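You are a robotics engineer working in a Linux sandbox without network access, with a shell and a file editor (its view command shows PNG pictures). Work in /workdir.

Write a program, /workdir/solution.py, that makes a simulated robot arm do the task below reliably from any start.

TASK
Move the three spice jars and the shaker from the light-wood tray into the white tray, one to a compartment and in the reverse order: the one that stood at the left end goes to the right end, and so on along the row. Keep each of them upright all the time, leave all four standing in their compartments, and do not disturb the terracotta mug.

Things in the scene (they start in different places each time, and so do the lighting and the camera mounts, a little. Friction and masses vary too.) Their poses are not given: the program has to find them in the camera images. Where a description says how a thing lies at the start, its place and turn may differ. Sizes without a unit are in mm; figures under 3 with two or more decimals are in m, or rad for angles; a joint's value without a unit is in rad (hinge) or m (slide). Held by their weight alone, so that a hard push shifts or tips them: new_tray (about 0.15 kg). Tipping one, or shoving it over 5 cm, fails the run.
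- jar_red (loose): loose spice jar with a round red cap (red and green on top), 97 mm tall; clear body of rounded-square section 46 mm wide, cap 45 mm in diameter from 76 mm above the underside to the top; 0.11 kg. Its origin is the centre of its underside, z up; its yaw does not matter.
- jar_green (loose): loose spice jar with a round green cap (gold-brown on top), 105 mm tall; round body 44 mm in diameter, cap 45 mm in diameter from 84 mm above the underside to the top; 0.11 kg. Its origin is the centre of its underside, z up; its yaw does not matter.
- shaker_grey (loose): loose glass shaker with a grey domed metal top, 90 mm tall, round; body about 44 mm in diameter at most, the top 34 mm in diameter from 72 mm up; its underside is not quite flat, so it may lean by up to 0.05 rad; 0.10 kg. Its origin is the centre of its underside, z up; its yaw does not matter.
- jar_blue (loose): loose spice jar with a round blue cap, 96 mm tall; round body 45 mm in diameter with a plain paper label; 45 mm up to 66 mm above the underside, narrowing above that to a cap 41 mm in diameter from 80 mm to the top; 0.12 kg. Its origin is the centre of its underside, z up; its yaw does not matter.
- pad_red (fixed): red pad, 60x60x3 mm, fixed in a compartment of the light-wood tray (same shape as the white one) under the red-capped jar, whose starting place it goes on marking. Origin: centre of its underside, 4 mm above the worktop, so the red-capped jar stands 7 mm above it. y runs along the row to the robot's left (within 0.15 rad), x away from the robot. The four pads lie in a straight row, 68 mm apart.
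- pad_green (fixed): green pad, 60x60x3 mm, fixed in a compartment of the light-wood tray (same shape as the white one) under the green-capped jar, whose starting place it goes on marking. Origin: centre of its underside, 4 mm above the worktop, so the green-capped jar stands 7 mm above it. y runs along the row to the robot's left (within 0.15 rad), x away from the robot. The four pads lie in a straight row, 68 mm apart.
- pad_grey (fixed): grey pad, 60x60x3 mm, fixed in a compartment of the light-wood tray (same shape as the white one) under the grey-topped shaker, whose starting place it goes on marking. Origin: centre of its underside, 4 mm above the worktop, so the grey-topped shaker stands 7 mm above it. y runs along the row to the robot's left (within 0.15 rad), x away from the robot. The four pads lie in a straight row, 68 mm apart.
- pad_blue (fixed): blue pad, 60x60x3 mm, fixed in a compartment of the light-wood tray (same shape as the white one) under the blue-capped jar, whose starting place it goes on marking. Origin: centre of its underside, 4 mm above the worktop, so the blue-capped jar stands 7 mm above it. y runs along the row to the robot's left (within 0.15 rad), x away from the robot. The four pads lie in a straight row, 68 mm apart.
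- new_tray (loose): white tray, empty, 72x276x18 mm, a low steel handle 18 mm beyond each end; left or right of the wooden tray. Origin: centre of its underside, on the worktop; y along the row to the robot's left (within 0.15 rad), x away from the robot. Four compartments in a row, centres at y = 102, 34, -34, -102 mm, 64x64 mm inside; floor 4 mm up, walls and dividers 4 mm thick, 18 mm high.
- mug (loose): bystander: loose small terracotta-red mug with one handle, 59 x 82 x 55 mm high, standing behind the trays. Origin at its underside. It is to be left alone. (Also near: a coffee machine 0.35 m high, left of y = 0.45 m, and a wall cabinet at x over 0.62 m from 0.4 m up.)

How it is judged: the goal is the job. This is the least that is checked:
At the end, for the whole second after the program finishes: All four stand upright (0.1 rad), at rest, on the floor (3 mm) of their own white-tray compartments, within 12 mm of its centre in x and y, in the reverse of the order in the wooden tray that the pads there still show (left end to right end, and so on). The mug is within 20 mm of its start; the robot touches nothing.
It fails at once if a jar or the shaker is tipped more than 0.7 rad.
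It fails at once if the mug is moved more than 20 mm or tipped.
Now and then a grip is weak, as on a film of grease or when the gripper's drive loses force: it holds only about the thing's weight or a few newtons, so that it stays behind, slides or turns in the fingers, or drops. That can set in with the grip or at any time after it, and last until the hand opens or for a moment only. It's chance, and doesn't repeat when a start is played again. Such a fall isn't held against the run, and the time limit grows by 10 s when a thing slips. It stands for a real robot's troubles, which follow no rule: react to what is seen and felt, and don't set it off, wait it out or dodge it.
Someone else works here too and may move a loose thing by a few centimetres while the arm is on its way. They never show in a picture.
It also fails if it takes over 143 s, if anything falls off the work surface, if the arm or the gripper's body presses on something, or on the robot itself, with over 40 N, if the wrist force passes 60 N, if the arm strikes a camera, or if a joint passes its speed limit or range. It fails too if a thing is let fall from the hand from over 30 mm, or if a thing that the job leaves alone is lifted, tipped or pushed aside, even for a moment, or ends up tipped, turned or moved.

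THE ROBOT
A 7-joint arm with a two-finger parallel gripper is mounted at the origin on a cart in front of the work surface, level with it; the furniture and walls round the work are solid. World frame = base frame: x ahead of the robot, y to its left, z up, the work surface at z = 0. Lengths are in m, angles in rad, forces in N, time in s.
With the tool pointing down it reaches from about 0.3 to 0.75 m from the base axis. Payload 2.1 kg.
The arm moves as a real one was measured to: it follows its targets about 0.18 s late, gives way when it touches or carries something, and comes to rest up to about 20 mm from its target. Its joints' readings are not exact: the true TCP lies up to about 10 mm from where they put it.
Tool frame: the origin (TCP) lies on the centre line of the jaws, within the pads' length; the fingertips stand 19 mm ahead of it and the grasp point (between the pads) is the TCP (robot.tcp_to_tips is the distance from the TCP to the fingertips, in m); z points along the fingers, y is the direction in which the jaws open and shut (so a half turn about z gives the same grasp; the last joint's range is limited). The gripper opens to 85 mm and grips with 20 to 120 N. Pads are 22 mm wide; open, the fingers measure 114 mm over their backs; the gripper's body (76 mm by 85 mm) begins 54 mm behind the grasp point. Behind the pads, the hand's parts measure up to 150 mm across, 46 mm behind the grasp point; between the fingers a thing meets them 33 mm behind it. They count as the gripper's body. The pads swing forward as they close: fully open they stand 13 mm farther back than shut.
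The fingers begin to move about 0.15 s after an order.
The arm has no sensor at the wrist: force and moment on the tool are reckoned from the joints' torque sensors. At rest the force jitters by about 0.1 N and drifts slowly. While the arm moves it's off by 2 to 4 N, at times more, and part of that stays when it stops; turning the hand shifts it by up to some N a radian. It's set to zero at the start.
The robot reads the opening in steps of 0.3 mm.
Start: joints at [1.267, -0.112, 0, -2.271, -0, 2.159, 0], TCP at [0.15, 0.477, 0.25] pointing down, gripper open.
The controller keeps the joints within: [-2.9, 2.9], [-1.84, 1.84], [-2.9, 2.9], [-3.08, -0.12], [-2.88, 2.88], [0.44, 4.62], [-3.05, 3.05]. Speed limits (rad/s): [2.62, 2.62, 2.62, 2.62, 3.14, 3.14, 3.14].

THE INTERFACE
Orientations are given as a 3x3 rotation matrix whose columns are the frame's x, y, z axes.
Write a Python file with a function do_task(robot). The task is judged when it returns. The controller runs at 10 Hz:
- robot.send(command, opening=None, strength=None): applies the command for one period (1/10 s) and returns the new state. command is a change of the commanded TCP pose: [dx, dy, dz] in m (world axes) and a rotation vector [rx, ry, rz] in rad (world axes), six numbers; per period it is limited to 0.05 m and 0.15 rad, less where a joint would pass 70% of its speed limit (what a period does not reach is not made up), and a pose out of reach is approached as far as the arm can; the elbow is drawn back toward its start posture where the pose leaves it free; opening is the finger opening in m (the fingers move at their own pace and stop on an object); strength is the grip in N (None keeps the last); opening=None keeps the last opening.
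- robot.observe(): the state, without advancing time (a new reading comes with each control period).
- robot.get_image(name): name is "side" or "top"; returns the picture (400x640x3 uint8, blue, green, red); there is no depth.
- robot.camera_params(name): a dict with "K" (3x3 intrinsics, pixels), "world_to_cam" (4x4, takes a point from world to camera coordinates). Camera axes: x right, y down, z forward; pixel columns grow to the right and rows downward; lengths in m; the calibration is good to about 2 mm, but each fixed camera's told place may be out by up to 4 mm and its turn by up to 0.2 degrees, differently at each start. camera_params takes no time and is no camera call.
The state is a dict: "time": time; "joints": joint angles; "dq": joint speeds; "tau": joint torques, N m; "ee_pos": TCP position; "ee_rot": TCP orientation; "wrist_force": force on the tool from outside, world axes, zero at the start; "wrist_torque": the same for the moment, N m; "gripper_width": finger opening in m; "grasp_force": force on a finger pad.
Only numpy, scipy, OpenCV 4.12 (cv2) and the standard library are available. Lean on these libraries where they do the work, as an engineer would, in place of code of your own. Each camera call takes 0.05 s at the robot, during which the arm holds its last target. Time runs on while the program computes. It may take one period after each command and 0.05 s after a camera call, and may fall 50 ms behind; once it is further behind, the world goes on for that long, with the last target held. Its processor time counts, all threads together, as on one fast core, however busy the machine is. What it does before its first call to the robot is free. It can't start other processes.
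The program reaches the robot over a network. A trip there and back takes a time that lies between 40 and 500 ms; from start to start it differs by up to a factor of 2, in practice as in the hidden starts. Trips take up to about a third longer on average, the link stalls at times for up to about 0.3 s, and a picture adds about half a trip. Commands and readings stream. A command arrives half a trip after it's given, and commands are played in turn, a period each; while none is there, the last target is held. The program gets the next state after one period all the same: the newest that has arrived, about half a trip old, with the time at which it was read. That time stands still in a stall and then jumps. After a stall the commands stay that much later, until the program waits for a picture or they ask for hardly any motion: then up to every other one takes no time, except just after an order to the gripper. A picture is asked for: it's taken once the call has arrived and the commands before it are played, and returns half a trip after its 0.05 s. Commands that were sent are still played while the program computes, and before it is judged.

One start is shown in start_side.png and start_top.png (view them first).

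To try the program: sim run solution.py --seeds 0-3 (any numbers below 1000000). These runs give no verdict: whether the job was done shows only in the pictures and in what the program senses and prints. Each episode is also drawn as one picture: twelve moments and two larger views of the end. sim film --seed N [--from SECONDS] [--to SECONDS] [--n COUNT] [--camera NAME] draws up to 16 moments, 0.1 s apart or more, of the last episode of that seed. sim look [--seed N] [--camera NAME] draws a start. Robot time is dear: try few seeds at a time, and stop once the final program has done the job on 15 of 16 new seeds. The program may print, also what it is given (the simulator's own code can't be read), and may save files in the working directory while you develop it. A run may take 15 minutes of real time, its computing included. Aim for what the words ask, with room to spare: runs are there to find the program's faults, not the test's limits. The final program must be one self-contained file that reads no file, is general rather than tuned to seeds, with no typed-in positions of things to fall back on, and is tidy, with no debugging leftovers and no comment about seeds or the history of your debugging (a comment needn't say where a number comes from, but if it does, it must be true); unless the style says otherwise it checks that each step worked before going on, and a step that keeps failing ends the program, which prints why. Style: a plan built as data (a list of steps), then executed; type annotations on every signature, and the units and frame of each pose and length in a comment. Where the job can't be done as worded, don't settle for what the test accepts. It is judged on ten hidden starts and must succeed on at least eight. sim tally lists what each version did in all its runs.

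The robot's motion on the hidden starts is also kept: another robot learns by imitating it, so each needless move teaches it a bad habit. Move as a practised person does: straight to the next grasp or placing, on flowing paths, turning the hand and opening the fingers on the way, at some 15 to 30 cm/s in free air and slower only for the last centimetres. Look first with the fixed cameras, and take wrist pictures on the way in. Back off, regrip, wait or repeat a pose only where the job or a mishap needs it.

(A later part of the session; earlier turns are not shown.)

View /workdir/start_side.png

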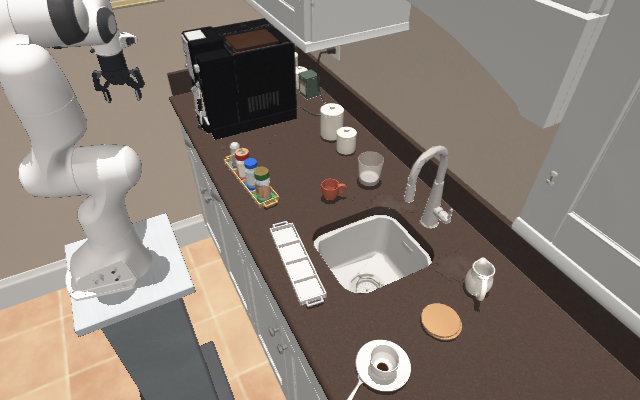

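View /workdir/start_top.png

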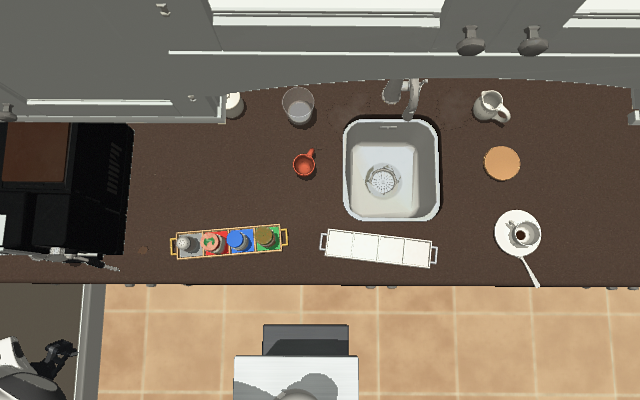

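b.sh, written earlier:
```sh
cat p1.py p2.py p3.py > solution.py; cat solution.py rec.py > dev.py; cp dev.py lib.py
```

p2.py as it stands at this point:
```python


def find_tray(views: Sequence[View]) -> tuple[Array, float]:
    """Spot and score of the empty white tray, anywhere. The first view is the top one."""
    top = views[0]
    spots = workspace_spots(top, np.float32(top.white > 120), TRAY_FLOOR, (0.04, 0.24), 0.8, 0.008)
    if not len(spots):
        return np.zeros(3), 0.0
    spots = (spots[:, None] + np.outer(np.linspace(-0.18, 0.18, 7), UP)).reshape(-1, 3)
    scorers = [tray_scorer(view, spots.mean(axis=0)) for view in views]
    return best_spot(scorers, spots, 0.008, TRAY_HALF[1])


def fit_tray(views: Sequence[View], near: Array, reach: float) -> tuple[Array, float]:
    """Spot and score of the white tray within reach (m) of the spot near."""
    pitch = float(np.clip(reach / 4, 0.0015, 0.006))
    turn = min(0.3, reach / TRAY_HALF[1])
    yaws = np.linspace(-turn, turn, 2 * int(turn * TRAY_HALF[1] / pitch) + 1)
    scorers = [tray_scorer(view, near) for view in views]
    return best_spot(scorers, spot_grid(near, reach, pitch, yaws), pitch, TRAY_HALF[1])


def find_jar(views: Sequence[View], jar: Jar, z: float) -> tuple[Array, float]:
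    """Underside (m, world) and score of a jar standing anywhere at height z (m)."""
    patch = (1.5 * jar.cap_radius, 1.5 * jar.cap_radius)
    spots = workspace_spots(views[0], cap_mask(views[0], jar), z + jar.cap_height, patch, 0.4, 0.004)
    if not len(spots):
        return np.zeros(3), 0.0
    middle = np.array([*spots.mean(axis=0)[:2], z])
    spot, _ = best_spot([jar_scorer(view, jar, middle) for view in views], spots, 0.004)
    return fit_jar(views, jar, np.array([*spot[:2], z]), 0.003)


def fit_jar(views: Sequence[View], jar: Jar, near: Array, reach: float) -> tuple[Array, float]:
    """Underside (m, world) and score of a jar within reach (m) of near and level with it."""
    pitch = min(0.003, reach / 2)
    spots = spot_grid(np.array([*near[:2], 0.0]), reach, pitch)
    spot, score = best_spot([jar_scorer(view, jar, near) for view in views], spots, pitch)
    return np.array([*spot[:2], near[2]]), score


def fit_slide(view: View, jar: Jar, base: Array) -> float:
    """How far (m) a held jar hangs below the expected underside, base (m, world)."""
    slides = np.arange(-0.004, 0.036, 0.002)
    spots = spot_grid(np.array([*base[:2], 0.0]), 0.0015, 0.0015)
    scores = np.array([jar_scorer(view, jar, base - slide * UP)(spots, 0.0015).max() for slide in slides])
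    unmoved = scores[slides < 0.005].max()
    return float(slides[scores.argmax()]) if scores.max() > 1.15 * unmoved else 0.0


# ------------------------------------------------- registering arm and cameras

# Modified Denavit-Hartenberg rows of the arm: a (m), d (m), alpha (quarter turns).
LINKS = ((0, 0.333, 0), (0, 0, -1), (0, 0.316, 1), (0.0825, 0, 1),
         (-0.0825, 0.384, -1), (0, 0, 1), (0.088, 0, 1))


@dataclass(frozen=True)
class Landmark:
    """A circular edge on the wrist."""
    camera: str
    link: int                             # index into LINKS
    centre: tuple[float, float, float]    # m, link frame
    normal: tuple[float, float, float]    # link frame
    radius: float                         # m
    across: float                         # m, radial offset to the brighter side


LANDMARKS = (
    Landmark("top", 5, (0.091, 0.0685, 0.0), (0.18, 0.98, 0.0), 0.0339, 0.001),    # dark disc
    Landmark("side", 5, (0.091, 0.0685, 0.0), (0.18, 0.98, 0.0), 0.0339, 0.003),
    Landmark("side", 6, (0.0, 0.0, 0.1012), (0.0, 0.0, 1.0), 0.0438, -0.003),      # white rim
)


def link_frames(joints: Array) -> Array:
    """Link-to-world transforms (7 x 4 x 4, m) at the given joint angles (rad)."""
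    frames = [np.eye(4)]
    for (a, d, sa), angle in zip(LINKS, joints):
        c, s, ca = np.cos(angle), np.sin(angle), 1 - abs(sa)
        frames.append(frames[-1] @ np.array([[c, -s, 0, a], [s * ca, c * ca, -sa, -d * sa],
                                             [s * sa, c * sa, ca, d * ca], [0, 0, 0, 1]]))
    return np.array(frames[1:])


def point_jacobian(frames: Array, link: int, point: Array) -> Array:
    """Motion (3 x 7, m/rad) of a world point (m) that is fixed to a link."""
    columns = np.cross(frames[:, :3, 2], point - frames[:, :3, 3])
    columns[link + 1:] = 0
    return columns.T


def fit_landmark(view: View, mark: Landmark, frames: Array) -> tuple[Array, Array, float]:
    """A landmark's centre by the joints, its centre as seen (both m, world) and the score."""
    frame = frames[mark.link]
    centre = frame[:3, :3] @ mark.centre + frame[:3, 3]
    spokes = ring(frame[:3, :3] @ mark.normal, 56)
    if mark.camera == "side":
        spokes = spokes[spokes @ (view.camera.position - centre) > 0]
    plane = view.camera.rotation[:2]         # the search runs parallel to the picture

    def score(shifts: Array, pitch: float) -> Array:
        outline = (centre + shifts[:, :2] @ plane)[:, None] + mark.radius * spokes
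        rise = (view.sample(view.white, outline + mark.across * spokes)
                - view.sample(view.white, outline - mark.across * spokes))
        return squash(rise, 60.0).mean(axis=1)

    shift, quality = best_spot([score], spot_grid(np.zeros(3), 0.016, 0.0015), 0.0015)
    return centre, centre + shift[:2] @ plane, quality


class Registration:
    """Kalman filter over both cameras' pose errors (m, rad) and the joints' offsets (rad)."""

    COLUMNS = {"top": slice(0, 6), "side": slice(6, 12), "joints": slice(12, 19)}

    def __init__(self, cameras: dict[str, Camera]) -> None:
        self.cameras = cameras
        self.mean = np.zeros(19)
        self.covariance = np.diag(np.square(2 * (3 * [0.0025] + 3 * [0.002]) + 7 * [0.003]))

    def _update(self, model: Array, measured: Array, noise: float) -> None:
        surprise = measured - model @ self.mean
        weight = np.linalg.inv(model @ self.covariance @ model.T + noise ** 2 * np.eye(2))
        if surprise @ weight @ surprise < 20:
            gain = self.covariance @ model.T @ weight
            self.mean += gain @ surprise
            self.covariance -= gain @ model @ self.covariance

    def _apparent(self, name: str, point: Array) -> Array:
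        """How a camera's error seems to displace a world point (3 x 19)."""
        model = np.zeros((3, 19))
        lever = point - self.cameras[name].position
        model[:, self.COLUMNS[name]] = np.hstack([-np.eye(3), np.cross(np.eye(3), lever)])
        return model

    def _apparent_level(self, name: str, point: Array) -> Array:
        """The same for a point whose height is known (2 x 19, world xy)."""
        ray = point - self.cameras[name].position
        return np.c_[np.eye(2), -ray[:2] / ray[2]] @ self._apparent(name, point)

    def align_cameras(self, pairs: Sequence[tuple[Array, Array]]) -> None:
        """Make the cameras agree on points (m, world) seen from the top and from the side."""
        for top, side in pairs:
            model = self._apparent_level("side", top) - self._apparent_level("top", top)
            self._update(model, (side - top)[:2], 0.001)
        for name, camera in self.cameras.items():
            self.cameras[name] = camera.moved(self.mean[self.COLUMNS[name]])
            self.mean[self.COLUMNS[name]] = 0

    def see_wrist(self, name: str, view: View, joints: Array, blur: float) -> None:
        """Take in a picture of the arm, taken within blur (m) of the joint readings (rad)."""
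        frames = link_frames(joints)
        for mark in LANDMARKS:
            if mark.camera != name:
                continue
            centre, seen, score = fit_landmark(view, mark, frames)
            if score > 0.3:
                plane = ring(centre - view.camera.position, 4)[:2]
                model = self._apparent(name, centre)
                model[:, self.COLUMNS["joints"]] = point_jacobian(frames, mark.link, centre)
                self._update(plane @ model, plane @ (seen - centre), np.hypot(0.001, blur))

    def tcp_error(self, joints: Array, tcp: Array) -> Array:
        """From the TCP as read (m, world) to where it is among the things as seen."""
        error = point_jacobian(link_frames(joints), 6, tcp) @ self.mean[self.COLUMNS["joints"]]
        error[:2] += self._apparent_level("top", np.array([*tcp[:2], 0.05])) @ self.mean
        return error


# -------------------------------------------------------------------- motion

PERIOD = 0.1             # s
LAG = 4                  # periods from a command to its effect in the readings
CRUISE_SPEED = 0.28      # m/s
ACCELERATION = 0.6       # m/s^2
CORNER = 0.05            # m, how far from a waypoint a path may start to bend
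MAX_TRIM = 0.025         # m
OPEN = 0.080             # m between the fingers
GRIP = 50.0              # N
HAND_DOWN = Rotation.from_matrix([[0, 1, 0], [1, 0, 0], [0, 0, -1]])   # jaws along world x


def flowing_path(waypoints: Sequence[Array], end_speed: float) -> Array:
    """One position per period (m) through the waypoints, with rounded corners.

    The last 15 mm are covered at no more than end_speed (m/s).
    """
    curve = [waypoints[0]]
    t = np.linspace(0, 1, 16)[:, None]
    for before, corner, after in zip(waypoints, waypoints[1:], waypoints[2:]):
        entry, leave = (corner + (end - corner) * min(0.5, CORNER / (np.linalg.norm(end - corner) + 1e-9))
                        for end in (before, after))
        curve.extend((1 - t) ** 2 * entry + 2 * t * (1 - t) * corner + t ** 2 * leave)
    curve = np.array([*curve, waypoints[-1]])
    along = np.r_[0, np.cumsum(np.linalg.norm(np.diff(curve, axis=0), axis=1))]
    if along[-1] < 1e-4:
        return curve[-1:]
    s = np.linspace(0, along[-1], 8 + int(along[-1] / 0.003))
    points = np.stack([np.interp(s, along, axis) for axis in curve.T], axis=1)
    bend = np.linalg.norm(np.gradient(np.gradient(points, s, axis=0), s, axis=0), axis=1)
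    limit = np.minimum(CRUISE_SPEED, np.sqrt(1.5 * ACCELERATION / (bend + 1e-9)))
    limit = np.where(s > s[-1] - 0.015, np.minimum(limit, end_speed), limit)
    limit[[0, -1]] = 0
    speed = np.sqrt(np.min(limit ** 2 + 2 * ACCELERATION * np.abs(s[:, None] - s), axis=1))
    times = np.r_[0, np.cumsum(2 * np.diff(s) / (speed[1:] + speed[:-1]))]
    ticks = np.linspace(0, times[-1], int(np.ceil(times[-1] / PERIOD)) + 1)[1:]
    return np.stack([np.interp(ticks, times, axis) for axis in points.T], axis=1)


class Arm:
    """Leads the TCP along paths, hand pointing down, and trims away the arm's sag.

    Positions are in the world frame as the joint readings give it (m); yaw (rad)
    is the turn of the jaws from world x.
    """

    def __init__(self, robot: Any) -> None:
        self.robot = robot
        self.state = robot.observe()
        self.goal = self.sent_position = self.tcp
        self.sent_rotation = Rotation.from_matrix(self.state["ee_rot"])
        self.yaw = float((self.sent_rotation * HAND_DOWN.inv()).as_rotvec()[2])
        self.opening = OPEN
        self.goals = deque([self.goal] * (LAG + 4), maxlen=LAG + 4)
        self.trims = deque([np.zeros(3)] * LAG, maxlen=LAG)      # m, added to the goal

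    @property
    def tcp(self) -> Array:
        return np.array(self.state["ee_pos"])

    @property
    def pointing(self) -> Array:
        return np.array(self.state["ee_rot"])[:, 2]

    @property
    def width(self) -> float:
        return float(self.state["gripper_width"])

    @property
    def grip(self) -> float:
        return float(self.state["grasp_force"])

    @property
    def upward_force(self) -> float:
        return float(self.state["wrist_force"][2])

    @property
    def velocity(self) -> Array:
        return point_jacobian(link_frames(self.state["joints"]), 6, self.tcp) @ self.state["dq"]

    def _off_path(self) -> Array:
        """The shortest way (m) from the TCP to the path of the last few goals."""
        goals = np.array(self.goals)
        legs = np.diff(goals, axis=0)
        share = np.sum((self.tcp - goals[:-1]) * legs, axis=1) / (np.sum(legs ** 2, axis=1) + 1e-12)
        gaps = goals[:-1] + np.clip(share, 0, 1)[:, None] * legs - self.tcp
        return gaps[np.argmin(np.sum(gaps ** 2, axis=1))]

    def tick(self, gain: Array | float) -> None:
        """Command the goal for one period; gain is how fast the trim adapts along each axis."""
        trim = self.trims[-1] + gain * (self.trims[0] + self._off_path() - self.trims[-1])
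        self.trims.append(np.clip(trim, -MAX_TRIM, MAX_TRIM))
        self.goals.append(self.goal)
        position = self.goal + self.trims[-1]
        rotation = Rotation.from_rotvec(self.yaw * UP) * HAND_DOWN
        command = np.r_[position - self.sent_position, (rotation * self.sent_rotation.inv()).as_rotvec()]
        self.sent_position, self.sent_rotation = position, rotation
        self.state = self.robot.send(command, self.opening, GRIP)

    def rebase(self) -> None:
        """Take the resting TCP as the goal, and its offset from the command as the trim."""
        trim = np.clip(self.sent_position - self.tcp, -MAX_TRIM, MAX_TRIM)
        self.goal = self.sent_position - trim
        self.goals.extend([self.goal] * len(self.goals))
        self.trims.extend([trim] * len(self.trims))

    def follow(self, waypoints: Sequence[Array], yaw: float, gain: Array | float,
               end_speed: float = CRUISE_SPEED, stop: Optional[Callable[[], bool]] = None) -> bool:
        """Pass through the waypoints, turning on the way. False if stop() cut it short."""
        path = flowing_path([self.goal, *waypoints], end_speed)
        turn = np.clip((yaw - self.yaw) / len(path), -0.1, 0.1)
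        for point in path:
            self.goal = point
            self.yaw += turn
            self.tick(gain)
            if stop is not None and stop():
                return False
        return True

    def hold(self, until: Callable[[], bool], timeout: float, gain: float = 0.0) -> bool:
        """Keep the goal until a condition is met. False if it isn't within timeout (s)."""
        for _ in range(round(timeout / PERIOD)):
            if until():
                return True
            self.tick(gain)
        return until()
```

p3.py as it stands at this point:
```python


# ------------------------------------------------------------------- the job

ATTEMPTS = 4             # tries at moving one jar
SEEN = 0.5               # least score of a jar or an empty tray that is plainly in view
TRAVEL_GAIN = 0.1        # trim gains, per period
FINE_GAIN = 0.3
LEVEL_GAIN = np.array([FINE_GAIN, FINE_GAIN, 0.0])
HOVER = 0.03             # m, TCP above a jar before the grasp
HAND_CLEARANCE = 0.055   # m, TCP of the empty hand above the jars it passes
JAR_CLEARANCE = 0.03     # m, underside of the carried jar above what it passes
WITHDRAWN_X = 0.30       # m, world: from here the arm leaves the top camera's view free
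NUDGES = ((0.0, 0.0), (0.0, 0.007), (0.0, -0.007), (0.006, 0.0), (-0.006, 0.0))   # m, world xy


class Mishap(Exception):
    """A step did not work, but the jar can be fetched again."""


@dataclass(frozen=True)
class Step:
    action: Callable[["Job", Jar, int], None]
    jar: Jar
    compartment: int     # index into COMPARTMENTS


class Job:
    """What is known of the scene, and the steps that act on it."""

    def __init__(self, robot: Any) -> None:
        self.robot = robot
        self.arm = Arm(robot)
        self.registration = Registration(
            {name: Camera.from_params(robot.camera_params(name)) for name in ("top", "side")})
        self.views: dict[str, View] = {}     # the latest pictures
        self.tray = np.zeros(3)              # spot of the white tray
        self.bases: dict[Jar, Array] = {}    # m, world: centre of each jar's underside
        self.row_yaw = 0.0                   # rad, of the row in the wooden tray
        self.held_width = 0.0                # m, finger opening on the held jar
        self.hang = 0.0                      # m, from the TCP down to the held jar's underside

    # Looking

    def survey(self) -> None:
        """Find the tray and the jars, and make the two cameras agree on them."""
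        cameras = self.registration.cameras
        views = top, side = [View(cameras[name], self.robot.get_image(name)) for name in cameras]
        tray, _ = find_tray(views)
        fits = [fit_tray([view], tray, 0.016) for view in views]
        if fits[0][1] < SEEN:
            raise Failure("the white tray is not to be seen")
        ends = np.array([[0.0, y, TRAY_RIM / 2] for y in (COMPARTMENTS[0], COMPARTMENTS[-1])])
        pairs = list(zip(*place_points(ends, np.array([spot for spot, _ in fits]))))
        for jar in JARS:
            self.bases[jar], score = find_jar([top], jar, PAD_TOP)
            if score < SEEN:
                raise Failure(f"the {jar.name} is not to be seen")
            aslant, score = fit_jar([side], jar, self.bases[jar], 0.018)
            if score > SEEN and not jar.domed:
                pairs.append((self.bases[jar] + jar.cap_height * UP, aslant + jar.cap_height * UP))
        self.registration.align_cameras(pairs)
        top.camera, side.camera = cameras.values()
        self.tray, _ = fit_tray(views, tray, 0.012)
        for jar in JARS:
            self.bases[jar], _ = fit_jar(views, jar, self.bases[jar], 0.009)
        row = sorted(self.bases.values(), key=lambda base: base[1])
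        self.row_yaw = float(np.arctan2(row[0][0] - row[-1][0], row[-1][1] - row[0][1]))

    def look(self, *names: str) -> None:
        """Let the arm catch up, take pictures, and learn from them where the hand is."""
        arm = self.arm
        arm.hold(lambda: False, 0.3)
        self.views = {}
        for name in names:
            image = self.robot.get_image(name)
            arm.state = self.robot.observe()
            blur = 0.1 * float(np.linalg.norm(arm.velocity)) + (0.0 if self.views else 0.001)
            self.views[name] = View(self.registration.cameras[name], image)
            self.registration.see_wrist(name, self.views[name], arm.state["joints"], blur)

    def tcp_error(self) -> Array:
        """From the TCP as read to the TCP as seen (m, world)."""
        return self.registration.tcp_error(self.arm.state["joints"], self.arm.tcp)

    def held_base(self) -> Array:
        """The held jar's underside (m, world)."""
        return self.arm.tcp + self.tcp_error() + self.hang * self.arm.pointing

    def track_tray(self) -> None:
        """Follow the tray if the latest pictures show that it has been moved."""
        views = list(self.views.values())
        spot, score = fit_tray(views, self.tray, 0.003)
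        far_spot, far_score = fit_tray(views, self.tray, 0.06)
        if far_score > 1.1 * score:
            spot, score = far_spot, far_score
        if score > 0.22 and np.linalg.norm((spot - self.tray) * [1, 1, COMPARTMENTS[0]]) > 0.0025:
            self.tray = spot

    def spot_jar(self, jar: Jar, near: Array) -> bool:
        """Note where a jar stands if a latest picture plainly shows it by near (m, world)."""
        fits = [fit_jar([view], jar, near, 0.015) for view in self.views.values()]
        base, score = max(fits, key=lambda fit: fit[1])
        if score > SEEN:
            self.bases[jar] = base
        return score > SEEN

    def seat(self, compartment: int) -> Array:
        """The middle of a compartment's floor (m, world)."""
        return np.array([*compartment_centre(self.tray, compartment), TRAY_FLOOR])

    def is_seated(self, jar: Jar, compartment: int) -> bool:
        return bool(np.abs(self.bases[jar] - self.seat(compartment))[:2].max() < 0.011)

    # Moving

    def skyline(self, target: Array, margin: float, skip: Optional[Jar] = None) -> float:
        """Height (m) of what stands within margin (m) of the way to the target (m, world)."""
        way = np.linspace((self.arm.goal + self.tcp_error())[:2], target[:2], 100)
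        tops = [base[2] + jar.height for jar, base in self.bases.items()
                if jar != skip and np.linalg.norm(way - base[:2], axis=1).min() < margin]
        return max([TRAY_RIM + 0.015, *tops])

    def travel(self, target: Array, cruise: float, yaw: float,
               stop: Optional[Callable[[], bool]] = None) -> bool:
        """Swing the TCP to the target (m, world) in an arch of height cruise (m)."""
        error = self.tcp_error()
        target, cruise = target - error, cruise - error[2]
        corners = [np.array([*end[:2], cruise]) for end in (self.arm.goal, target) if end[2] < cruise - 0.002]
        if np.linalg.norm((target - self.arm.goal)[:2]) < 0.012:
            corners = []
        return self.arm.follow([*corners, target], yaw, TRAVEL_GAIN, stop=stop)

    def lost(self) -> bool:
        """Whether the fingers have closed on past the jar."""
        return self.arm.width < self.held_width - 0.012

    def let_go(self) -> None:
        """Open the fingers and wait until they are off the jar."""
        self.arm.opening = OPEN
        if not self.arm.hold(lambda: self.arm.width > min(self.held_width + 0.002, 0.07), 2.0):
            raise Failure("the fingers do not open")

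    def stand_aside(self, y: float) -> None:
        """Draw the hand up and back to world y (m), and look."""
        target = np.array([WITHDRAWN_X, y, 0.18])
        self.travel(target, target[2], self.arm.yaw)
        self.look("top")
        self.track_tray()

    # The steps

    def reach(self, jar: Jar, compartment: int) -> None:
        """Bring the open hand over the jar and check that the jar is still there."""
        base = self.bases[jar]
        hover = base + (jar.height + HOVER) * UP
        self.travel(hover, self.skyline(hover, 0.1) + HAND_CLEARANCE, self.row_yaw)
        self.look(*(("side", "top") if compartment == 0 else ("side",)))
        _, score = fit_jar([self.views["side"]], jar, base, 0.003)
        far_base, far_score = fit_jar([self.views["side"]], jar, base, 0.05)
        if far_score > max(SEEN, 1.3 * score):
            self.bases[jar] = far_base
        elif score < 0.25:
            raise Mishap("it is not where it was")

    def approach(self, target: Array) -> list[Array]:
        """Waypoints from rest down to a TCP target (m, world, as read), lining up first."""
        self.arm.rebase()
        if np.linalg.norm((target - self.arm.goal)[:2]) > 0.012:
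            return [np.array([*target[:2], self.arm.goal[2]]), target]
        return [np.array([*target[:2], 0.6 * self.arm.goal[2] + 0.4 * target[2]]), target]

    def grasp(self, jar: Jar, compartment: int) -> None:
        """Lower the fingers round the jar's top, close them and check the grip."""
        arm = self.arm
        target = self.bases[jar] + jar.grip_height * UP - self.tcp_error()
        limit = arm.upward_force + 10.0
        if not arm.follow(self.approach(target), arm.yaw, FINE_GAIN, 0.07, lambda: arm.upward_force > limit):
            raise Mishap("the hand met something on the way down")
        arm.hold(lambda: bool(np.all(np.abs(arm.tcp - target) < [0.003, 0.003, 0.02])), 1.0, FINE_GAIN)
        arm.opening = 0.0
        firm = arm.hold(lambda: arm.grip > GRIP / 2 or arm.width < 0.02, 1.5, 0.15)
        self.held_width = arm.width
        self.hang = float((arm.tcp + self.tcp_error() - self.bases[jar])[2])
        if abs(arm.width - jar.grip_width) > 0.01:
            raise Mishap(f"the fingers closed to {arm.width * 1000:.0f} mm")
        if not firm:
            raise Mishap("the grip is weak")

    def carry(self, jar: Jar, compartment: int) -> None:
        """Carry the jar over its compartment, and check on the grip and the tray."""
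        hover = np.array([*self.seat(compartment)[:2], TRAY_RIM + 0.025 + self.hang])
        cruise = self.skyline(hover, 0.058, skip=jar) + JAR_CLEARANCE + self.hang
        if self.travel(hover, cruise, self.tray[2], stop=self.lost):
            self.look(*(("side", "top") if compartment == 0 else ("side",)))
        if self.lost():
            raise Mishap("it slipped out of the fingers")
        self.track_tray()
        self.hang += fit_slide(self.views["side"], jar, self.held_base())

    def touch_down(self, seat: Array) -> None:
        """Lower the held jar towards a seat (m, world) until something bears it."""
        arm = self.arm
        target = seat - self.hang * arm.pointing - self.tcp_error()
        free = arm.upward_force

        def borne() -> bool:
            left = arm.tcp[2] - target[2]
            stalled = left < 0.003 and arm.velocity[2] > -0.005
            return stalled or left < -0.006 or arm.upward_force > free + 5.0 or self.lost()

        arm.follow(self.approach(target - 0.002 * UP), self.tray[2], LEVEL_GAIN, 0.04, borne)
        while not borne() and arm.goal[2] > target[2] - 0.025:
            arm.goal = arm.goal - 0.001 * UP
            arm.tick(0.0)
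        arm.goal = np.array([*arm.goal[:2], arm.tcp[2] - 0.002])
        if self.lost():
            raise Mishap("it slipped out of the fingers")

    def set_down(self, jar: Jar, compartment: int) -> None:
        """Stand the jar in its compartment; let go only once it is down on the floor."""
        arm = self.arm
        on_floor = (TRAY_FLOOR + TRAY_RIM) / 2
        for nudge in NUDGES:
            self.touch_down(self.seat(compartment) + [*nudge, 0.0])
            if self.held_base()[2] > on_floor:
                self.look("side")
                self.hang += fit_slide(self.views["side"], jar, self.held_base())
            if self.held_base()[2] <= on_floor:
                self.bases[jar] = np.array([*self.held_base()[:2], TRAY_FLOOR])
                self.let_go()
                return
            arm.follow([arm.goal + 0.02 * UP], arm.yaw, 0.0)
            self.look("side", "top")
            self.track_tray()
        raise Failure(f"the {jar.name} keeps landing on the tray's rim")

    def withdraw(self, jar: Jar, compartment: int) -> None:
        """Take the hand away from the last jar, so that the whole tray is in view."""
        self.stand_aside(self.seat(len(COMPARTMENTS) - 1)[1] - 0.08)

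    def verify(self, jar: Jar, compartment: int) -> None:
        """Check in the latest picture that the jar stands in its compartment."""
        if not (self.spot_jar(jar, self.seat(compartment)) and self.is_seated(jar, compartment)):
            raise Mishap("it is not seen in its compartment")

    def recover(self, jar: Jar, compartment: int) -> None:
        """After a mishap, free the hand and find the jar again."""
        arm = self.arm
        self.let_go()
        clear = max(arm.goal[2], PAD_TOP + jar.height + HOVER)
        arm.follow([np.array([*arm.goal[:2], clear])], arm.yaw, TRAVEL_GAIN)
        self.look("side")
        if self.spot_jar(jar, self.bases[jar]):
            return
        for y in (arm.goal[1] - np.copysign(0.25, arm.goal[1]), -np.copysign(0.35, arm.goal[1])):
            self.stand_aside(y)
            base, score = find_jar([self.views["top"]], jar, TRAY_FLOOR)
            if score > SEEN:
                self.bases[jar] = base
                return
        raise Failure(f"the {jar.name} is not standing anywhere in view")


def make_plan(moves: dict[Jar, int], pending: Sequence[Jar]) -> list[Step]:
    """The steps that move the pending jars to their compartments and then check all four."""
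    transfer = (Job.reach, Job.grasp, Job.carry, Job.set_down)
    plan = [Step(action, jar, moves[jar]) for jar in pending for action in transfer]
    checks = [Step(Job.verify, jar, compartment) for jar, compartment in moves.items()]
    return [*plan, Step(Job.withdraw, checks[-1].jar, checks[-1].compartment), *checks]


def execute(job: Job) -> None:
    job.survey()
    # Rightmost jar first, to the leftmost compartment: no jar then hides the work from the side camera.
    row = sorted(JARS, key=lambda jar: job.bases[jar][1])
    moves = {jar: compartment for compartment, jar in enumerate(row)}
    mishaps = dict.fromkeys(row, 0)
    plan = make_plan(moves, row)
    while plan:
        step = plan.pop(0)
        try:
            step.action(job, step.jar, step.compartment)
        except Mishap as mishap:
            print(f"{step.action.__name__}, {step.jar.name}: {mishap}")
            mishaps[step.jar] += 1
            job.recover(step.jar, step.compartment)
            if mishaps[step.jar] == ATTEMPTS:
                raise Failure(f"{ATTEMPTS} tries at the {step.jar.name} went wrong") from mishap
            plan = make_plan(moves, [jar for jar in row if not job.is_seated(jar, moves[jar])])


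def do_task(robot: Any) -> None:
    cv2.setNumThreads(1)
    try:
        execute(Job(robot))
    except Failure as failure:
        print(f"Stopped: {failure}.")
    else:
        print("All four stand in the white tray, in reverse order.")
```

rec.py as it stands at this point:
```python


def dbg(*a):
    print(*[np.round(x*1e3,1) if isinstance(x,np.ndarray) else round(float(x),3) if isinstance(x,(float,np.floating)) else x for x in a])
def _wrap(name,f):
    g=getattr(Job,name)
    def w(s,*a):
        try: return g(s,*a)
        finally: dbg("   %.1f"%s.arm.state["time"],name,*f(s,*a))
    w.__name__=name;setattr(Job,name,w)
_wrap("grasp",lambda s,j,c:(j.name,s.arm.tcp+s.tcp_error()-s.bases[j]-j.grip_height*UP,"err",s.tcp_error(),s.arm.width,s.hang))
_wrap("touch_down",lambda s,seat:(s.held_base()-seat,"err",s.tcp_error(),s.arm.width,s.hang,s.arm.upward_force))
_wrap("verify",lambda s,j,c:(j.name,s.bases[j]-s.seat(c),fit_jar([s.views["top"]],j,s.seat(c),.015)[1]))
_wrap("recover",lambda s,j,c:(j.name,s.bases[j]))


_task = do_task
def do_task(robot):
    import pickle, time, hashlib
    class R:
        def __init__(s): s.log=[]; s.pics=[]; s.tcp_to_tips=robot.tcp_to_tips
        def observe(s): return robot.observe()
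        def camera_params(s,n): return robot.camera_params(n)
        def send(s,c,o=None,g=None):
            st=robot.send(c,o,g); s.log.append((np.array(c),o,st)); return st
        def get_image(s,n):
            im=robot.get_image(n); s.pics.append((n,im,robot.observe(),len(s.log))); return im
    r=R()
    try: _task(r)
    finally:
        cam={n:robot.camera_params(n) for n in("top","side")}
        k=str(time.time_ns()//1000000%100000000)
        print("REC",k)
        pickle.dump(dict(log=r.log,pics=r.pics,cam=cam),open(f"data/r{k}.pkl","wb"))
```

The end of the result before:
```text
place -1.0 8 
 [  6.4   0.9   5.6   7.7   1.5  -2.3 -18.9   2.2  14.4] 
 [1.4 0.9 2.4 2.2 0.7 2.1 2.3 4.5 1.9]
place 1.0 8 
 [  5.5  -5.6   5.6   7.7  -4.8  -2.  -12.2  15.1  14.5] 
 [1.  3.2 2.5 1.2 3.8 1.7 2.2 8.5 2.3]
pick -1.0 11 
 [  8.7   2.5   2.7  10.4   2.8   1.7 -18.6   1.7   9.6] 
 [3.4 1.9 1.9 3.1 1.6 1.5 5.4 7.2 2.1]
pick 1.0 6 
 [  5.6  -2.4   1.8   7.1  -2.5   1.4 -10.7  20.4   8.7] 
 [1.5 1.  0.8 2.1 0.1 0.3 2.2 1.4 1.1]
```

```bash
cd /workdir; python3 - <<'E'
def rep(s,a,b):
    assert s.count(a)==1,(a,s.count(a));return s.replace(a,b)
s=open('p2.py').read()
s=rep(s,'''        self.sent_rotation = Rotation.from_matrix(self.state["ee_rot"])
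        self.yaw = float((self.sent_rotation * HAND_DOWN.inv()).as_rotvec()[2])
''','''        jaws = np.array(self.state["ee_rot"])[:, 1]
        self.yaw = self.sent_yaw = float(np.arctan2(jaws[1], jaws[0]))
        self.shortfall = 0.0                                     # m, see SHORTFALL
''')
s=rep(s,'''        self.goals.append(self.goal)
        position = self.goal + self.trims[-1]
        rotation = Rotation.from_rotvec(self.yaw * UP) * HAND_DOWN
        command = np.r_[position - self.sent_position, (rotation * self.sent_rotation.inv()).as_rotvec()]
        self.sent_position, self.sent_rotation = position, rotation
''','''        self.shortfall = np.clip(self.shortfall + 0.3 * (self.goals[-1] - self.goal)[2], 0, SHORTFALL)
        self.goals.append(self.goal)
        outward = np.array([*self.goal[:2], 0.0]) / np.linalg.norm(self.goal[:2])
        position = self.goal + self.trims[-1] + self.shortfall * outward
        command = np.r_[position - self.sent_position, (self.yaw - self.sent_yaw) * UP]
        self.sent_position, self.sent_yaw = position, self.yaw
''')
a=s.index("HAND_DOWN =");s=s[:a]+s[s.index("\n",a)+1:]
s=rep(s,"MAX_TRIM = ","SHORTFALL = 0.007        # m by which joint friction draws a descending hand towards the base\nMAX_TRIM = ")
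s=rep(s,'''        """Take the resting TCP as the goal, and its offset from the command as the trim."""
        trim = np.clip(self.sent_position - self.tcp, -MAX_TRIM, MAX_TRIM)
        self.goal = self.sent_position - trim
''','''        """Move the goal over the resting TCP; the trim takes up the difference."""
        miss = (self.goal - self.tcp) * [1, 1, 0]
        self.goal, trim = self.goal - miss, self.trims[-1] + miss
''')
open('p2.py','w').write(s)
s=open('p3.py').read()
s=rep(s,"        self.hang = 0.0                      # m, from the TCP down to the held jar's underside","        self.hang = np.zeros(3)              # m, tool frame: the held jar's underside")
s=rep(s,"self.tcp_error() + self.hang * self.arm.pointing","self.tcp_error() + self.arm.rotation @ self.hang")
s=rep(s,"        self.hang = float((arm.tcp + self.tcp_error() - self.bases[jar])[2])\n","        self.hang = arm.rotation.T @ (self.bases[jar] - arm.tcp - self.tcp_error())\n        self.hang[1] = 0.0                   # the jaws have centred it\n")
s=rep(s,"0.025 + self.hang]","0.03 + self.hang[2]]")
s=rep(s,"JAR_CLEARANCE + self.hang","JAR_CLEARANCE + self.hang[2]")
s=s.replace("self.hang += ","self.hang[2] += ")
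s=rep(s,"self.hang * arm.pointing","arm.rotation @ self.hang")
s=rep(s,"            arm.tick(0.0)\n        arm.goal = np.array([*arm.goal[:2], arm.tcp[2] - 0.002])","            arm.tick(LEVEL_GAIN / 2)\n        arm.goal = np.array([*arm.goal[:2], max(arm.goal[2], arm.tcp[2] - 0.005)])")
s=rep(s,"TRAVEL_GAIN = 0.1 ","TRAVEL_GAIN = 0.04")
s=rep(s,"self.approach(target - 0.002 * UP)","self.approach(target - 0.003 * UP)")
s=rep(s,'''        self.look("side")
        if self.spot_jar(jar, self.bases[jar]):''','''        self.look("top", "side")
        if self.spot_jar(jar, self.bases[jar]):''')
open('p3.py','w').write(s)
s=open('p2.py').read()
s=rep(s,'''    def pointing(self) -> Array:
        return np.array(self.state["ee_rot"])[:, 2]''','''    def rotation(self) -> Array:
        return np.array(self.state["ee_rot"])''')
open('p2.py','w').write(s)
s=open('rec.py').read()
s=rep(s,'        print("REC",k)','''        print("REC",k)
        h=0
        for u,o,st in r.log:
            if st["grasp_force"]>40:h=1
            if o>0 or st["gripper_width"]<.02:h=0
            if o==0 and (h or st["grasp_force"]>0) and st["grasp_force"]<35:print("   WEAK %.1f z%.0f w%.1f f%.1f"%(st["time"],st["ee_pos"][2]*1e3,st["gripper_width"]*1e3,st["grasp_force"]))''')
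open('rec.py','w').write(s)
E
sh b.sh; sim run dev.py --seeds 6-13 > o.txt; grep -v -E "drawn" o.txt | sed 's/peaks (.*limit)://'; python3 t9.py | grep -E '^[a-z]'
```

```text
seed 6: ran (44.1 s, 0.57 s of it while the program computed)
   {'wrist_N': 9.33, 'joint_speed': 0.24}
  printed:
       5.9 grasp shaker [1.5 0.2 1.8] err [-2.2  1.8  0. ] 0.033 [ 0.3  0.  73.8]
       9.5 touch_down [ 1.2 -1.2  0.4] err [-1.4  2.3  0.5] 0.033 [ 0.3  0.  73.8] 1.815
       14.8 grasp blue jar [2.1 0.1 0.6] err [-2.3  2.2  0.1] 0.042 [-0.9  0.  79.6]
       19.2 touch_down [ 0.4 -0.5 -0.5] err [-1.1  2.3  0.4] 0.042 [-0.9  0.  79.6] 6.028
       24.2 grasp green jar [2.7 0.9 2.4] err [-2.3  2.2  0.2] 0.044 [-1.8  0.  92.4]
       29.3 touch_down [ 1.9 -0.8 -1.1] err [-0.6  2.5  0.4] 0.044 [-1.8  0.  92.4] 0.97
       34.7 grasp red jar [2.1 1.1 2.4] err [-2.2  2.2  0.2] 0.044 [-1.5  0.  88.5]
       40.1 touch_down [ 1.2 -1.1 -0.6] err [-0.2  2.8  0.3] 0.044 [-1.5  0.  88.5] 1.623
       42.7 verify shaker [0.  3.4 0. ] 0.663
       42.7 verify blue jar [3.7 1.1 0. ] 0.748
       42.7 verify green jar [5.6 3.  0. ] 0.671
       42.7 verify red jar [6.7 2.2 0. ] 0.74
    All four stand in the white tray, in reverse order.
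    REC 18215504
       WEAK 34.6 z94 w46.6 f0.4
seed 7: ran (47.74 s, 0.57 s of it while the program computed)
   {'wrist_N': 9.37, 'joint_speed': 0.44}
  printed:
       7.4 grasp shaker [ 1.3 -2.6  0.1] err [-3.1  5.4 -0.1] 0.034 [ 1.5  0.  72.2]
       13.7 touch_down [-0.5 -0.2  0.1] err [-5.7  1.6 -0.6] 0.033 [ 1.5  0.  72.2] 1.937
       19.2 grasp red jar [ 4.  -1.3  2.7] err [-3.7  3.9 -0.6] 0.044 [ 1.   0.  88.8]
       24.7 touch_down [ 1.2  0.5 -1.3] err [-5.1  1.9 -0.6] 0.044 [ 1.   0.  88.8] 2.829
       30.0 grasp blue jar [ 2.4 -0.8  2.3] err [-3.7  3.7 -0.5] 0.042 [ 0.9  0.  81.3]
       34.8 touch_down [ 1.3 -0.  -0.6] err [-4.8  2.2 -0.5] 0.042 [ 0.9  0.  81.3] 1.216
       39.6 grasp green jar [ 1.5 -0.6  2.1] err [-3.6  3.3 -0.3] 0.044 [ 1.2  0.  92.1]
       43.4 touch_down [ 2.6  1.2 -0.3] err [-4.4  2.6 -0.2] 0.044 [ 1.2  0.  92.1] -0.17
       46.3 verify shaker [-6.7 -1.9  0. ] 0.613
       46.3 verify red jar [ 2.6 -1.9  0. ] 0.76
       46.3 verify blue jar [ 1.9 -1.1  0. ] 0.775
       46.3 verify green jar [3.  1.5 0. ] 0.705
    All four stand in the white tray, in reverse order.
    REC 18230382
       WEAK 7.3 z78 w36.2 f9.1
seed 8: ran (44.97 s, 0.57 s of it while the program computed)
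   {'wrist_N': 8.37, 'joint_speed': 0.27}; upsets: ['new_tray was moved 16 mm at 7.4 s']
  printed:
       5.7 grasp blue jar [1.9 0.2 1.7] err [-2.3 -1.6  0.1] 0.042 [ 0.7  0.  80.7]
       9.8 touch_down [ 1.6 -1.8  0.1] err [-1.5 -0.7  0.7] 0.042 [ 0.7  0.  80.7] 0.801
       14.6 grasp shaker [2.9 0.8 2.4] err [-1.8 -1.2  0.3] 0.033 [-1.2  0.  74.4]
       19.3 touch_down [ 1.6 -1.3 -0.2] err [-1.3 -0.6  0.6] 0.033 [-1.2  0.  74.4] 4.031
       24.4 grasp green jar [2.5 1.3 1.7] err [-1.6 -1.2  0.4] 0.044 [-1.8  0.  91.7]
       29.7 touch_down [ 2.1 -1.4 -0.2] err [-0.9 -0.4  0.6] 0.044 [-1.8  0.  91.7] 1.646
       35.1 grasp red jar [2.7 1.9 1.1] err [-1.6 -1.4  0.4] 0.044 [-1.9  0.  87.2]
       40.8 touch_down [ 3.1 -0.8 -0.3] err [-0.7  0.3  0.5] 0.045 [-1.9  0.  87.2] 1.744
       43.5 verify blue jar [1.5 1.1 0. ] 0.776
       43.5 verify shaker [1.1 4.9 0. ] 0.676
       43.5 verify green jar [6.  1.9 0. ] 0.745
       43.5 verify red jar [5.6 1.1 0. ] 0.805
    All four stand in the white tray, in reverse order.
    REC 18233738
       WEAK 35.3 z94 w44.5 f26.9
       WEAK 35.4 z93 w44.9 f20.1
       WEAK 35.5 z94 w44.9 f19.8
       WEAK 35.6 z95 w44.9 f19.8
       WEAK 35.7 z99 w44.9 f19.8
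       WEAK 35.8 z111 w44.9 f19.8
       WEAK 35.9 z134 w44.9 f19.8
       WEAK 36.0 z161 w44.9 f19.8
       WEAK 36.1 z188 w44.9 f19.8
       WEAK 36.2 z210 w44.9 f19.8
       WEAK 36.3 z221 w44.9 f19.8
       WEAK 36.4 z226 w44.9 f19.8
       WEAK 36.5 z225 w44.9 f19.8
       WEAK 36.5 z223 w44.9 f19.8
       WEAK 36.7 z221 w44.9 f19.8
       WEAK 36.8 z221 w44.9 f19.8
       WEAK 36.9 z222 w44.9 f19.8
       WEAK 36.9 z222 w44.9 f19.8
       WEAK 37.1 z223 w44.9 f19.8
       WEAK 37.2 z223 w44.9 f19.8
       WEAK 37.3 z223 w44.9 f19.8
       WEAK 37.4 z224 w44.9 f19.8
       WEAK 37.5 z223 w44.9 f19.8
       WEAK 37.6 z223 w44.9 f19.8
       WEAK 37.7 z223 w44.9 f19.8
       WEAK 37.8 z225 w44.9 f19.8
       WEAK 37.9 z227 w44.9 f19.8
       WEAK 38.0 z228 w44.9 f19.8
       WEAK 38.0 z229 w44.9 f19.8
       WEAK 38.2 z229 w44.9 f19.8
       WEAK 38.3 z228 w44.9 f19.8
       WEAK 38.3 z228 w44.9 f19.8
       WEAK 38.5 z226 w44.9 f19.8
       WEAK 38.5 z224 w44.9 f19.8
       WEAK 38.7 z213 w44.9 f19.8
       WEAK 38.8 z198 w44.9 f19.8
       WEAK 38.9 z183 w44.9 f19.8
       WEAK 39.0 z159 w44.9 f19.8
       WEAK 39.1 z143 w44.9 f19.8
       WEAK 39.2 z132 w44.9 f19.8
       WEAK 39.6 z129 w44.9 f19.8
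       WEAK 39.7 z129 w44.9 f19.8
       WEAK 39.8 z129 w44.9 f19.8
       WEAK 39.8 z129 w44.9 f19.8
       WEAK 40.0 z128 w44.9 f19.9
       WEAK 40.1 z126 w44.9 f20.1
       WEAK 40.2 z122 w44.9 f20.1
       WEAK 40.4 z113 w44.9 f20.1
       WEAK 40.4 z106 w44.9 f20.1
       WEAK 40.5 z98 w44.9 f20.1
       WEAK 40.6 z93 w44.9 f20.1
       WEAK 40.7 z91 w44.9 f21.3
       WEAK 40.8 z90 w44.9 f21.5
seed 9: ran (43.1 s, 0.62 s of it while the program computed)
   {'wrist_N': 9.76, 'joint_speed': 0.42}; upsets: ['new_tray was moved 22 mm at 9.9 s']
  printed:
       6.5 grasp green jar [ 1.4 -0.7 -0.3] err [-1.4  5.4 -0.9] 0.044 [-0.5  0.  89.7]
       12.4 touch_down [ 1.7 -1.1 -1.9] err [-3.2  1.3 -1.8] 0.044 [-0.5  0.  89.7] 0.51
       17.6 grasp blue jar [ 2.5 -1.1  1.7] err [-1.7  3.9 -1.6] 0.042 [ 1.2  0.  80.7]
       22.4 touch_down [ 1.5  0.8 -0.8] err [-2.7  1.7 -1.6] 0.042 [ 1.2  0.  80.7] -1.233
       27.4 grasp shaker [ 1.8 -0.5  2.1] err [-1.7  3.6 -1.5] 0.033 [ 0.8  0.  74.1]
       31.7 touch_down [1.2 0.5 0.4] err [-2.5  2.1 -1.4] 0.033 [ 0.8  0.  74.1] 1.3
       35.7 grasp red jar [ 1.  -0.7  2.6] err [-1.7  3.2 -1.3] 0.045 [ 1.5  0.  88.6]
       39.1 touch_down [ 0.7  2.2 -0.3] err [-2.3  2.5 -1.3] 0.045 [ 1.5  0.  88.6] 3.193
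       41.7 verify green jar [ 1.5 -2.3  0. ] 0.717
       41.7 verify blue jar [ 1.9 -1.1  0. ] 0.781
       41.7 verify shaker [-2.2 -3.   0. ] 0.649
       41.7 verify red jar [1.9 1.1 0. ] 0.731
    All four stand in the white tray, in reverse order.
    REC 18223903
       WEAK 35.6 z95 w49.0 f0.1
seed 10: ran (45.18 s, 0.57 s of it while the program computed)
   {'wrist_N': 9.26, 'joint_speed': 0.24}
  printed:
       5.9 grasp shaker [3.1 2.3 1.6] err [-4.5  1.8 -0.6] 0.033 [-2.6  0.  73.7]
       9.8 touch_down [ 0.8 -3.  -0.7] err [-3.2  2.8 -0.3] 0.033 [-2.6  0.  73.7] 2.728
       14.5 grasp red jar [2.1 0.7 1.5] err [-4.4  2.3 -0.6] 0.045 [-1.8  0.  87.5]
       19.1 touch_down [ 1.8 -1.  -1.1] err [-2.6  3.  -0.3] 0.045 [-1.8  0.  87.5] 0.899
       24.0 grasp green jar [2.5 0.6 1.5] err [-4.2  2.3 -0.6] 0.044 [-1.   0.  91.5]
       29.5 touch_down [ 4.9  2.1 -6.8] err [-2.3  3.5 -0.5] 0.044 [ -1.    0.  123.5] 0.049
       35.2 grasp blue jar [ 1.7 -0.5  0.8] err [-4.2  2.2 -0.8] 0.042 [ 0.9  0.  79.8]
       41.3 touch_down [ 2.3  0.6 -6.3] err [-2.1  4.  -0.8] 0.042 [ 0.9  0.  89.8] -0.018
       43.8 verify shaker [-0.7  3.4  0. ] 0.576
       43.8 verify red jar [4.5 2.6 0. ] 0.695
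       43.8 verify green jar [2.6 6.7 0. ] 0.721
       43.8 verify blue jar [3.7 4.9 0. ] 0.77
    All four stand in the white tray, in reverse order.
    REC 18279252
       WEAK 5.8 z80 w40.0 f1.0
       WEAK 14.4 z93 w50.4 f1.0
seed 11: ran (43.93 s, 0.61 s of it while the program computed)
   {'wrist_N': 9.33, 'joint_speed': 0.23}
  printed:
       5.4 grasp green jar [ 2.6 -0.2  2.3] err [-5.1  0.   0. ] 0.044 [ 0.9  0.  92.3]
       9.2 touch_down [ 0.2 -0.2 -0.4] err [-4.3  1.2  0.1] 0.044 [ 0.9  0.  92.3] 13.515
       13.7 grasp shaker [2.5 1.1 2. ] err [-5.3  0.4 -0. ] 0.033 [-1.9  0.  74. ]
       18.7 touch_down [ 2.1 -0.9  0.2] err [-3.7  1.4  0.3] 0.033 [-1.9  0.  74. ] 2.972
       24.1 grasp red jar [1.5 1.  2.8] err [-5.3  0.3  0.1] 0.045 [-1.7  0.  88.8]
       29.0 touch_down [ 0.5 -0.5 -0.2] err [-3.   1.6  0.3] 0.045 [-1.7  0.  88.8] 5.296
       34.4 grasp blue jar [1.6 1.  1.1] err [-5.6  0.2  0.3] 0.042 [-1.2  0.  80.1]
       40.0 touch_down [ 2.4 -0.4 -0.3] err [-2.3  1.9  0.3] 0.042 [-1.2  0.  80.1] 4.448
       42.5 verify green jar [1.9 1.1 0. ] 0.7
       42.5 verify shaker [2.6 3.  0. ] 0.654
       42.5 verify red jar [4.5 3.4 0. ] 0.725
       42.5 verify blue jar [4.9 6.4 0. ] 0.786
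    All four stand in the white tray, in reverse order.
    REC 18303834
       WEAK 13.6 z80 w38.6 f0.3
       WEAK 24.0 z94 w54.2 f0.0
seed 12: ran (51.58 s, 0.61 s of it while the program computed)
   {'wrist_N': 8.8, 'joint_speed': 0.57}
  printed:
       6.9 grasp blue jar [ 0.4 -0.2 -0.3] err [-3.2  6.8 -0.1] 0.043 [-1.   0.  78.7]
       12.9 touch_down [-0.6 -0.7 -0.6] err [-5.7  2.1 -1. ] 0.042 [-1.   0.  78.7] 0.812
       18.6 grasp shaker [ 3.2 -0.9  1.7] err [-4.   5.1 -0.8] 0.033 [ 0.3  0.  73.7]
       23.7 touch_down [ 0.9  0.6 -0.8] err [-5.4  2.5 -0.8] 0.033 [ 0.3  0.  73.7] 1.702
       28.7 grasp green jar [ 2.9 -1.6  1.9] err [-4.1  4.8 -0.8] 0.044 [ 1.8  0.  92. ]
    carry, green jar: it slipped out of the fingers
       31.7 recover green jar [ 426.9 -214.     7. ]
       34.9 grasp green jar [ 1.1 -1.1  0.4] err [-3.6  4.8 -0.3] 0.044 [ 0.9  0.  90.4]
       39.4 touch_down [ 1.6  0.4 -0. ] err [-4.8  3.  -0.4] 0.044 [ 0.9  0.  90.4] 0.942
       43.8 grasp red jar [ 1.3 -0.9  2. ] err [-3.9  4.5 -0.4] 0.045 [ 1.5  0.  88. ]
       47.6 touch_down [ 1.6  4.  -0.1] err [-4.6  3.3 -0.3] 0.045 [ 1.5  0.  88. ] 3.192
       50.1 verify blue jar [-1.1 -3.   0. ] 0.781
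       50.1 verify shaker [-2.2 -4.1  0. ] 0.623
       50.1 verify green jar [ 1.9 -1.9  0. ] 0.758
       50.1 verify red jar [ 1.1 -0.4  0. ] 0.711
    All four stand in the white tray, in reverse order.
    REC 18332009
       WEAK 29.0 z99 w44.5 f11.9
       WEAK 29.1 z99 w44.5 f11.7
       WEAK 29.1 z99 w44.5 f11.7
       WEAK 29.1 z99 w44.5 f11.7
       WEAK 29.4 z112 w44.5 f12.8
       WEAK 29.5 z117 w44.5 f12.9
       WEAK 29.6 z123 w44.2 f12.9
       WEAK 29.7 z135 w41.7 f0.0
       WEAK 29.8 z159 w24.5 f0.0
seed 13: ran (53.06 s, 0.62 s of it while the program computed)
   {'wrist_N': 10.06, 'joint_speed': 0.44}; upsets: ['new_tray was moved 32 mm at 9.9 s']
  printed:
       7.5 grasp blue jar [ 3.8 -1.9  0.1] err [-2.2  5.2  0.4] 0.042 [ 0.6  0.  79.2]
       13.9 touch_down [-1.2 -1.8 -1.8] err [-3.8  1.7 -0.9] 0.042 [ 0.6  0.  79.2] 1.626
       19.8 grasp shaker [ 1.6 -0.8  2.2] err [-2.4  3.6 -0.5] 0.033 [ 0.8  0.  74.2]
       24.9 touch_down [1.6 0.2 1.2] err [-3.2  2.  -0.4] 0.032 [ 0.8  0.  82.2] 3.03
       30.2 grasp green jar [ 2.3 -1.3  2. ] err [-2.2  3.3 -0.3] 0.044 [ 1.7  0.  92. ]
       34.7 touch_down [ 0.9  0.4 -0.5] err [-2.8  2.2 -0.3] 0.045 [ 1.7  0.  92. ] 1.578
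       39.1 grasp red jar [ 1.3 -0.9  1.9] err [-2.2  3.  -0.2] 0.045 [ 1.7  0.  87.9]
    carry, red jar: it slipped out of the fingers
       42.3 recover red jar [ 425.4 -110.6    7. ]
       45.6 grasp red jar [ 0.9 -0.8  1.1] err [-2.1  2.9  0. ] 0.044 [ 1.1  0.  87.1]
       49.0 touch_down [2.1 4.2 0.4] err [-2.6  2.4  0.1] 0.044 [ 1.1  0.  87.1] 0.395
       51.6 verify blue jar [-3.  -4.9  0. ] 0.775
       51.6 verify shaker [-7.9 -5.3  0. ] 0.564
       51.6 verify green jar [-1.9 -1.1  0. ] 0.74
       51.6 verify red jar [1.9 3.  0. ] 0.691
    All four stand in the white tray, in reverse order.
    REC 18351355
       WEAK 20.0 z83 w32.8 f33.8
       WEAK 20.1 z85 w32.8 f33.5
       WEAK 20.2 z85 w32.4 f33.5
       WEAK 20.3 z87 w32.4 f33.7
       WEAK 20.4 z91 w32.1 f34.0
       WEAK 20.5 z99 w32.1 f34.0
       WEAK 20.6 z108 w32.1 f34.0
       WEAK 20.7 z135 w32.1 f34.0
       WEAK 20.8 z160 w32.1 f34.0
       WEAK 20.9 z189 w32.1 f34.0
       WEAK 21.0 z207 w32.1 f34.0
       WEAK 21.1 z216 w32.1 f34.0
       WEAK 21.2 z218 w32.1 f34.0
       WEAK 21.2 z216 w32.1 f34.0
       WEAK 21.4 z213 w32.1 f34.0
       WEAK 21.5 z212 w32.1 f34.0
       WEAK 21.5 z212 w32.1 f34.0
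       WEAK 21.5 z212 w32.1 f34.0
       WEAK 21.8 z213 w32.1 f34.0
       WEAK 21.9 z213 w32.1 f34.0
       WEAK 22.0 z213 w32.1 f34.0
       WEAK 22.0 z213 w32.1 f34.0
       WEAK 22.1 z213 w32.1 f34.0
       WEAK 22.3 z215 w32.1 f34.0
       WEAK 22.3 z216 w32.1 f34.0
       WEAK 22.5 z219 w32.1 f34.0
       WEAK 22.6 z219 w32.1 f34.0
       WEAK 22.7 z216 w32.1 f34.0
       WEAK 22.8 z209 w32.1 f34.0
       WEAK 22.9 z191 w32.1 f34.0
       WEAK 23.0 z174 w32.1 f34.0
       WEAK 23.0 z158 w32.1 f34.0
       WEAK 23.7 z119 w32.1 f34.0
       WEAK 23.7 z119 w32.1 f34.0
       WEAK 23.9 z119 w32.1 f34.0
       WEAK 24.1 z119 w32.1 f34.0
       WEAK 24.2 z119 w32.1 f34.0
       WEAK 24.2 z119 w32.1 f34.0
       WEAK 24.4 z117 w32.1 f34.0
       WEAK 24.4 z112 w32.1 f34.0
       WEAK 24.5 z107 w32.1 f34.0
       WEAK 24.6 z97 w32.1 f34.0
       WEAK 24.8 z92 w32.1 f34.0
       WEAK 24.9 z88 w32.1 f34.8
       WEAK 30.1 z98 w46.6 f0.5
       WEAK 30.4 z99 w44.2 f30.9
       WEAK 30.5 z99 w44.5 f23.4
       WEAK 30.6 z99 w44.5 f23.2
       WEAK 30.7 z99 w44.5 f23.1
       WEAK 30.8 z101 w44.5 f23.1
       WEAK 30.9 z112 w44.5 f23.1
       WEAK 31.0 z132 w44.5 f23.1
       WEAK 31.1 z153 w44.5 f23.1
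       WEAK 31.2 z182 w44.5 f23.1
       WEAK 31.3 z199 w44.5 f23.1
       WEAK 31.4 z217 w44.5 f23.1
       WEAK 31.5 z223 w44.5 f23.1
       WEAK 31.6 z226 w44.5 f23.1
       WEAK 31.7 z224 w44.5 f23.1
       WEAK 31.8 z222 w44.5 f23.1
       WEAK 31.9 z221 w44.5 f23.1
       WEAK 32.0 z221 w44.5 f23.1
       WEAK 32.1 z220 w44.5 f23.1
       WEAK 32.2 z221 w44.5 f23.1
       WEAK 32.3 z223 w44.5 f23.1
       WEAK 32.4 z224 w44.5 f23.1
       WEAK 32.5 z221 w44.5 f23.1
       WEAK 32.6 z209 w44.5 f23.1
       WEAK 32.7 z193 w44.5 f23.1
       WEAK 32.8 z174 w44.5 f23.1
       WEAK 32.9 z159 w44.5 f23.1
       WEAK 33.0 z144 w44.5 f23.1
       WEAK 33.5 z137 w44.5 f23.1
       WEAK 33.6 z137 w44.5 f23.1
       WEAK 33.7 z137 w44.5 f23.1
       WEAK 33.8 z137 w44.5 f23.1
       WEAK 33.9 z137 w44.5 f23.1
       WEAK 34.0 z135 w44.5 f23.1
       WEAK 34.1 z126 w44.5 f23.1
       WEAK 34.2 z114 w44.5 f23.1
       WEAK 34.3 z107 w44.5 f23.1
       WEAK 34.4 z102 w44.5 f23.1
       WEAK 34.5 z98 w44.5 f23.1
       WEAK 34.6 z97 w44.5 f23.1
       WEAK 34.7 z96 w44.5 f23.3
       WEAK 39.0 z94 w46.6 f23.6
       WEAK 39.3 z95 w45.2 f3.8
       WEAK 39.4 z95 w45.2 f3.0
       WEAK 39.4 z95 w45.2 f3.0
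       WEAK 39.6 z95 w45.2 f2.5
       WEAK 39.7 z97 w45.2 f1.6
       WEAK 39.8 z99 w45.2 f2.8
       WEAK 39.9 z108 w45.2 f3.1
       WEAK 40.0 z117 w44.9 f2.5
       WEAK 40.0 z127 w42.1 f0.0
8 run
base 480 [-1.  -1.2  1.2 -2.4] [2.1 2.9 3.1 3.1]
gain1 498 [-1.  -1.2  1.  -2.1] [2.1 2.9 2.9 2.9]
gain 434 [-1.  -1.1  0.4 -1.7] [2.  2.8 2.7 2.7]
play 460 [-1.  -1.2  0.7 -1.1] [2.1 2.8 2.5 2.5]
flex 469 [-1.1 -1.4  1.2 -2.4] [2.2 2.9 3.1 3.1]
all 450 [-1.1 -1.2  0.4 -1.6] [2.1 2.8 2.6 2.6]
```

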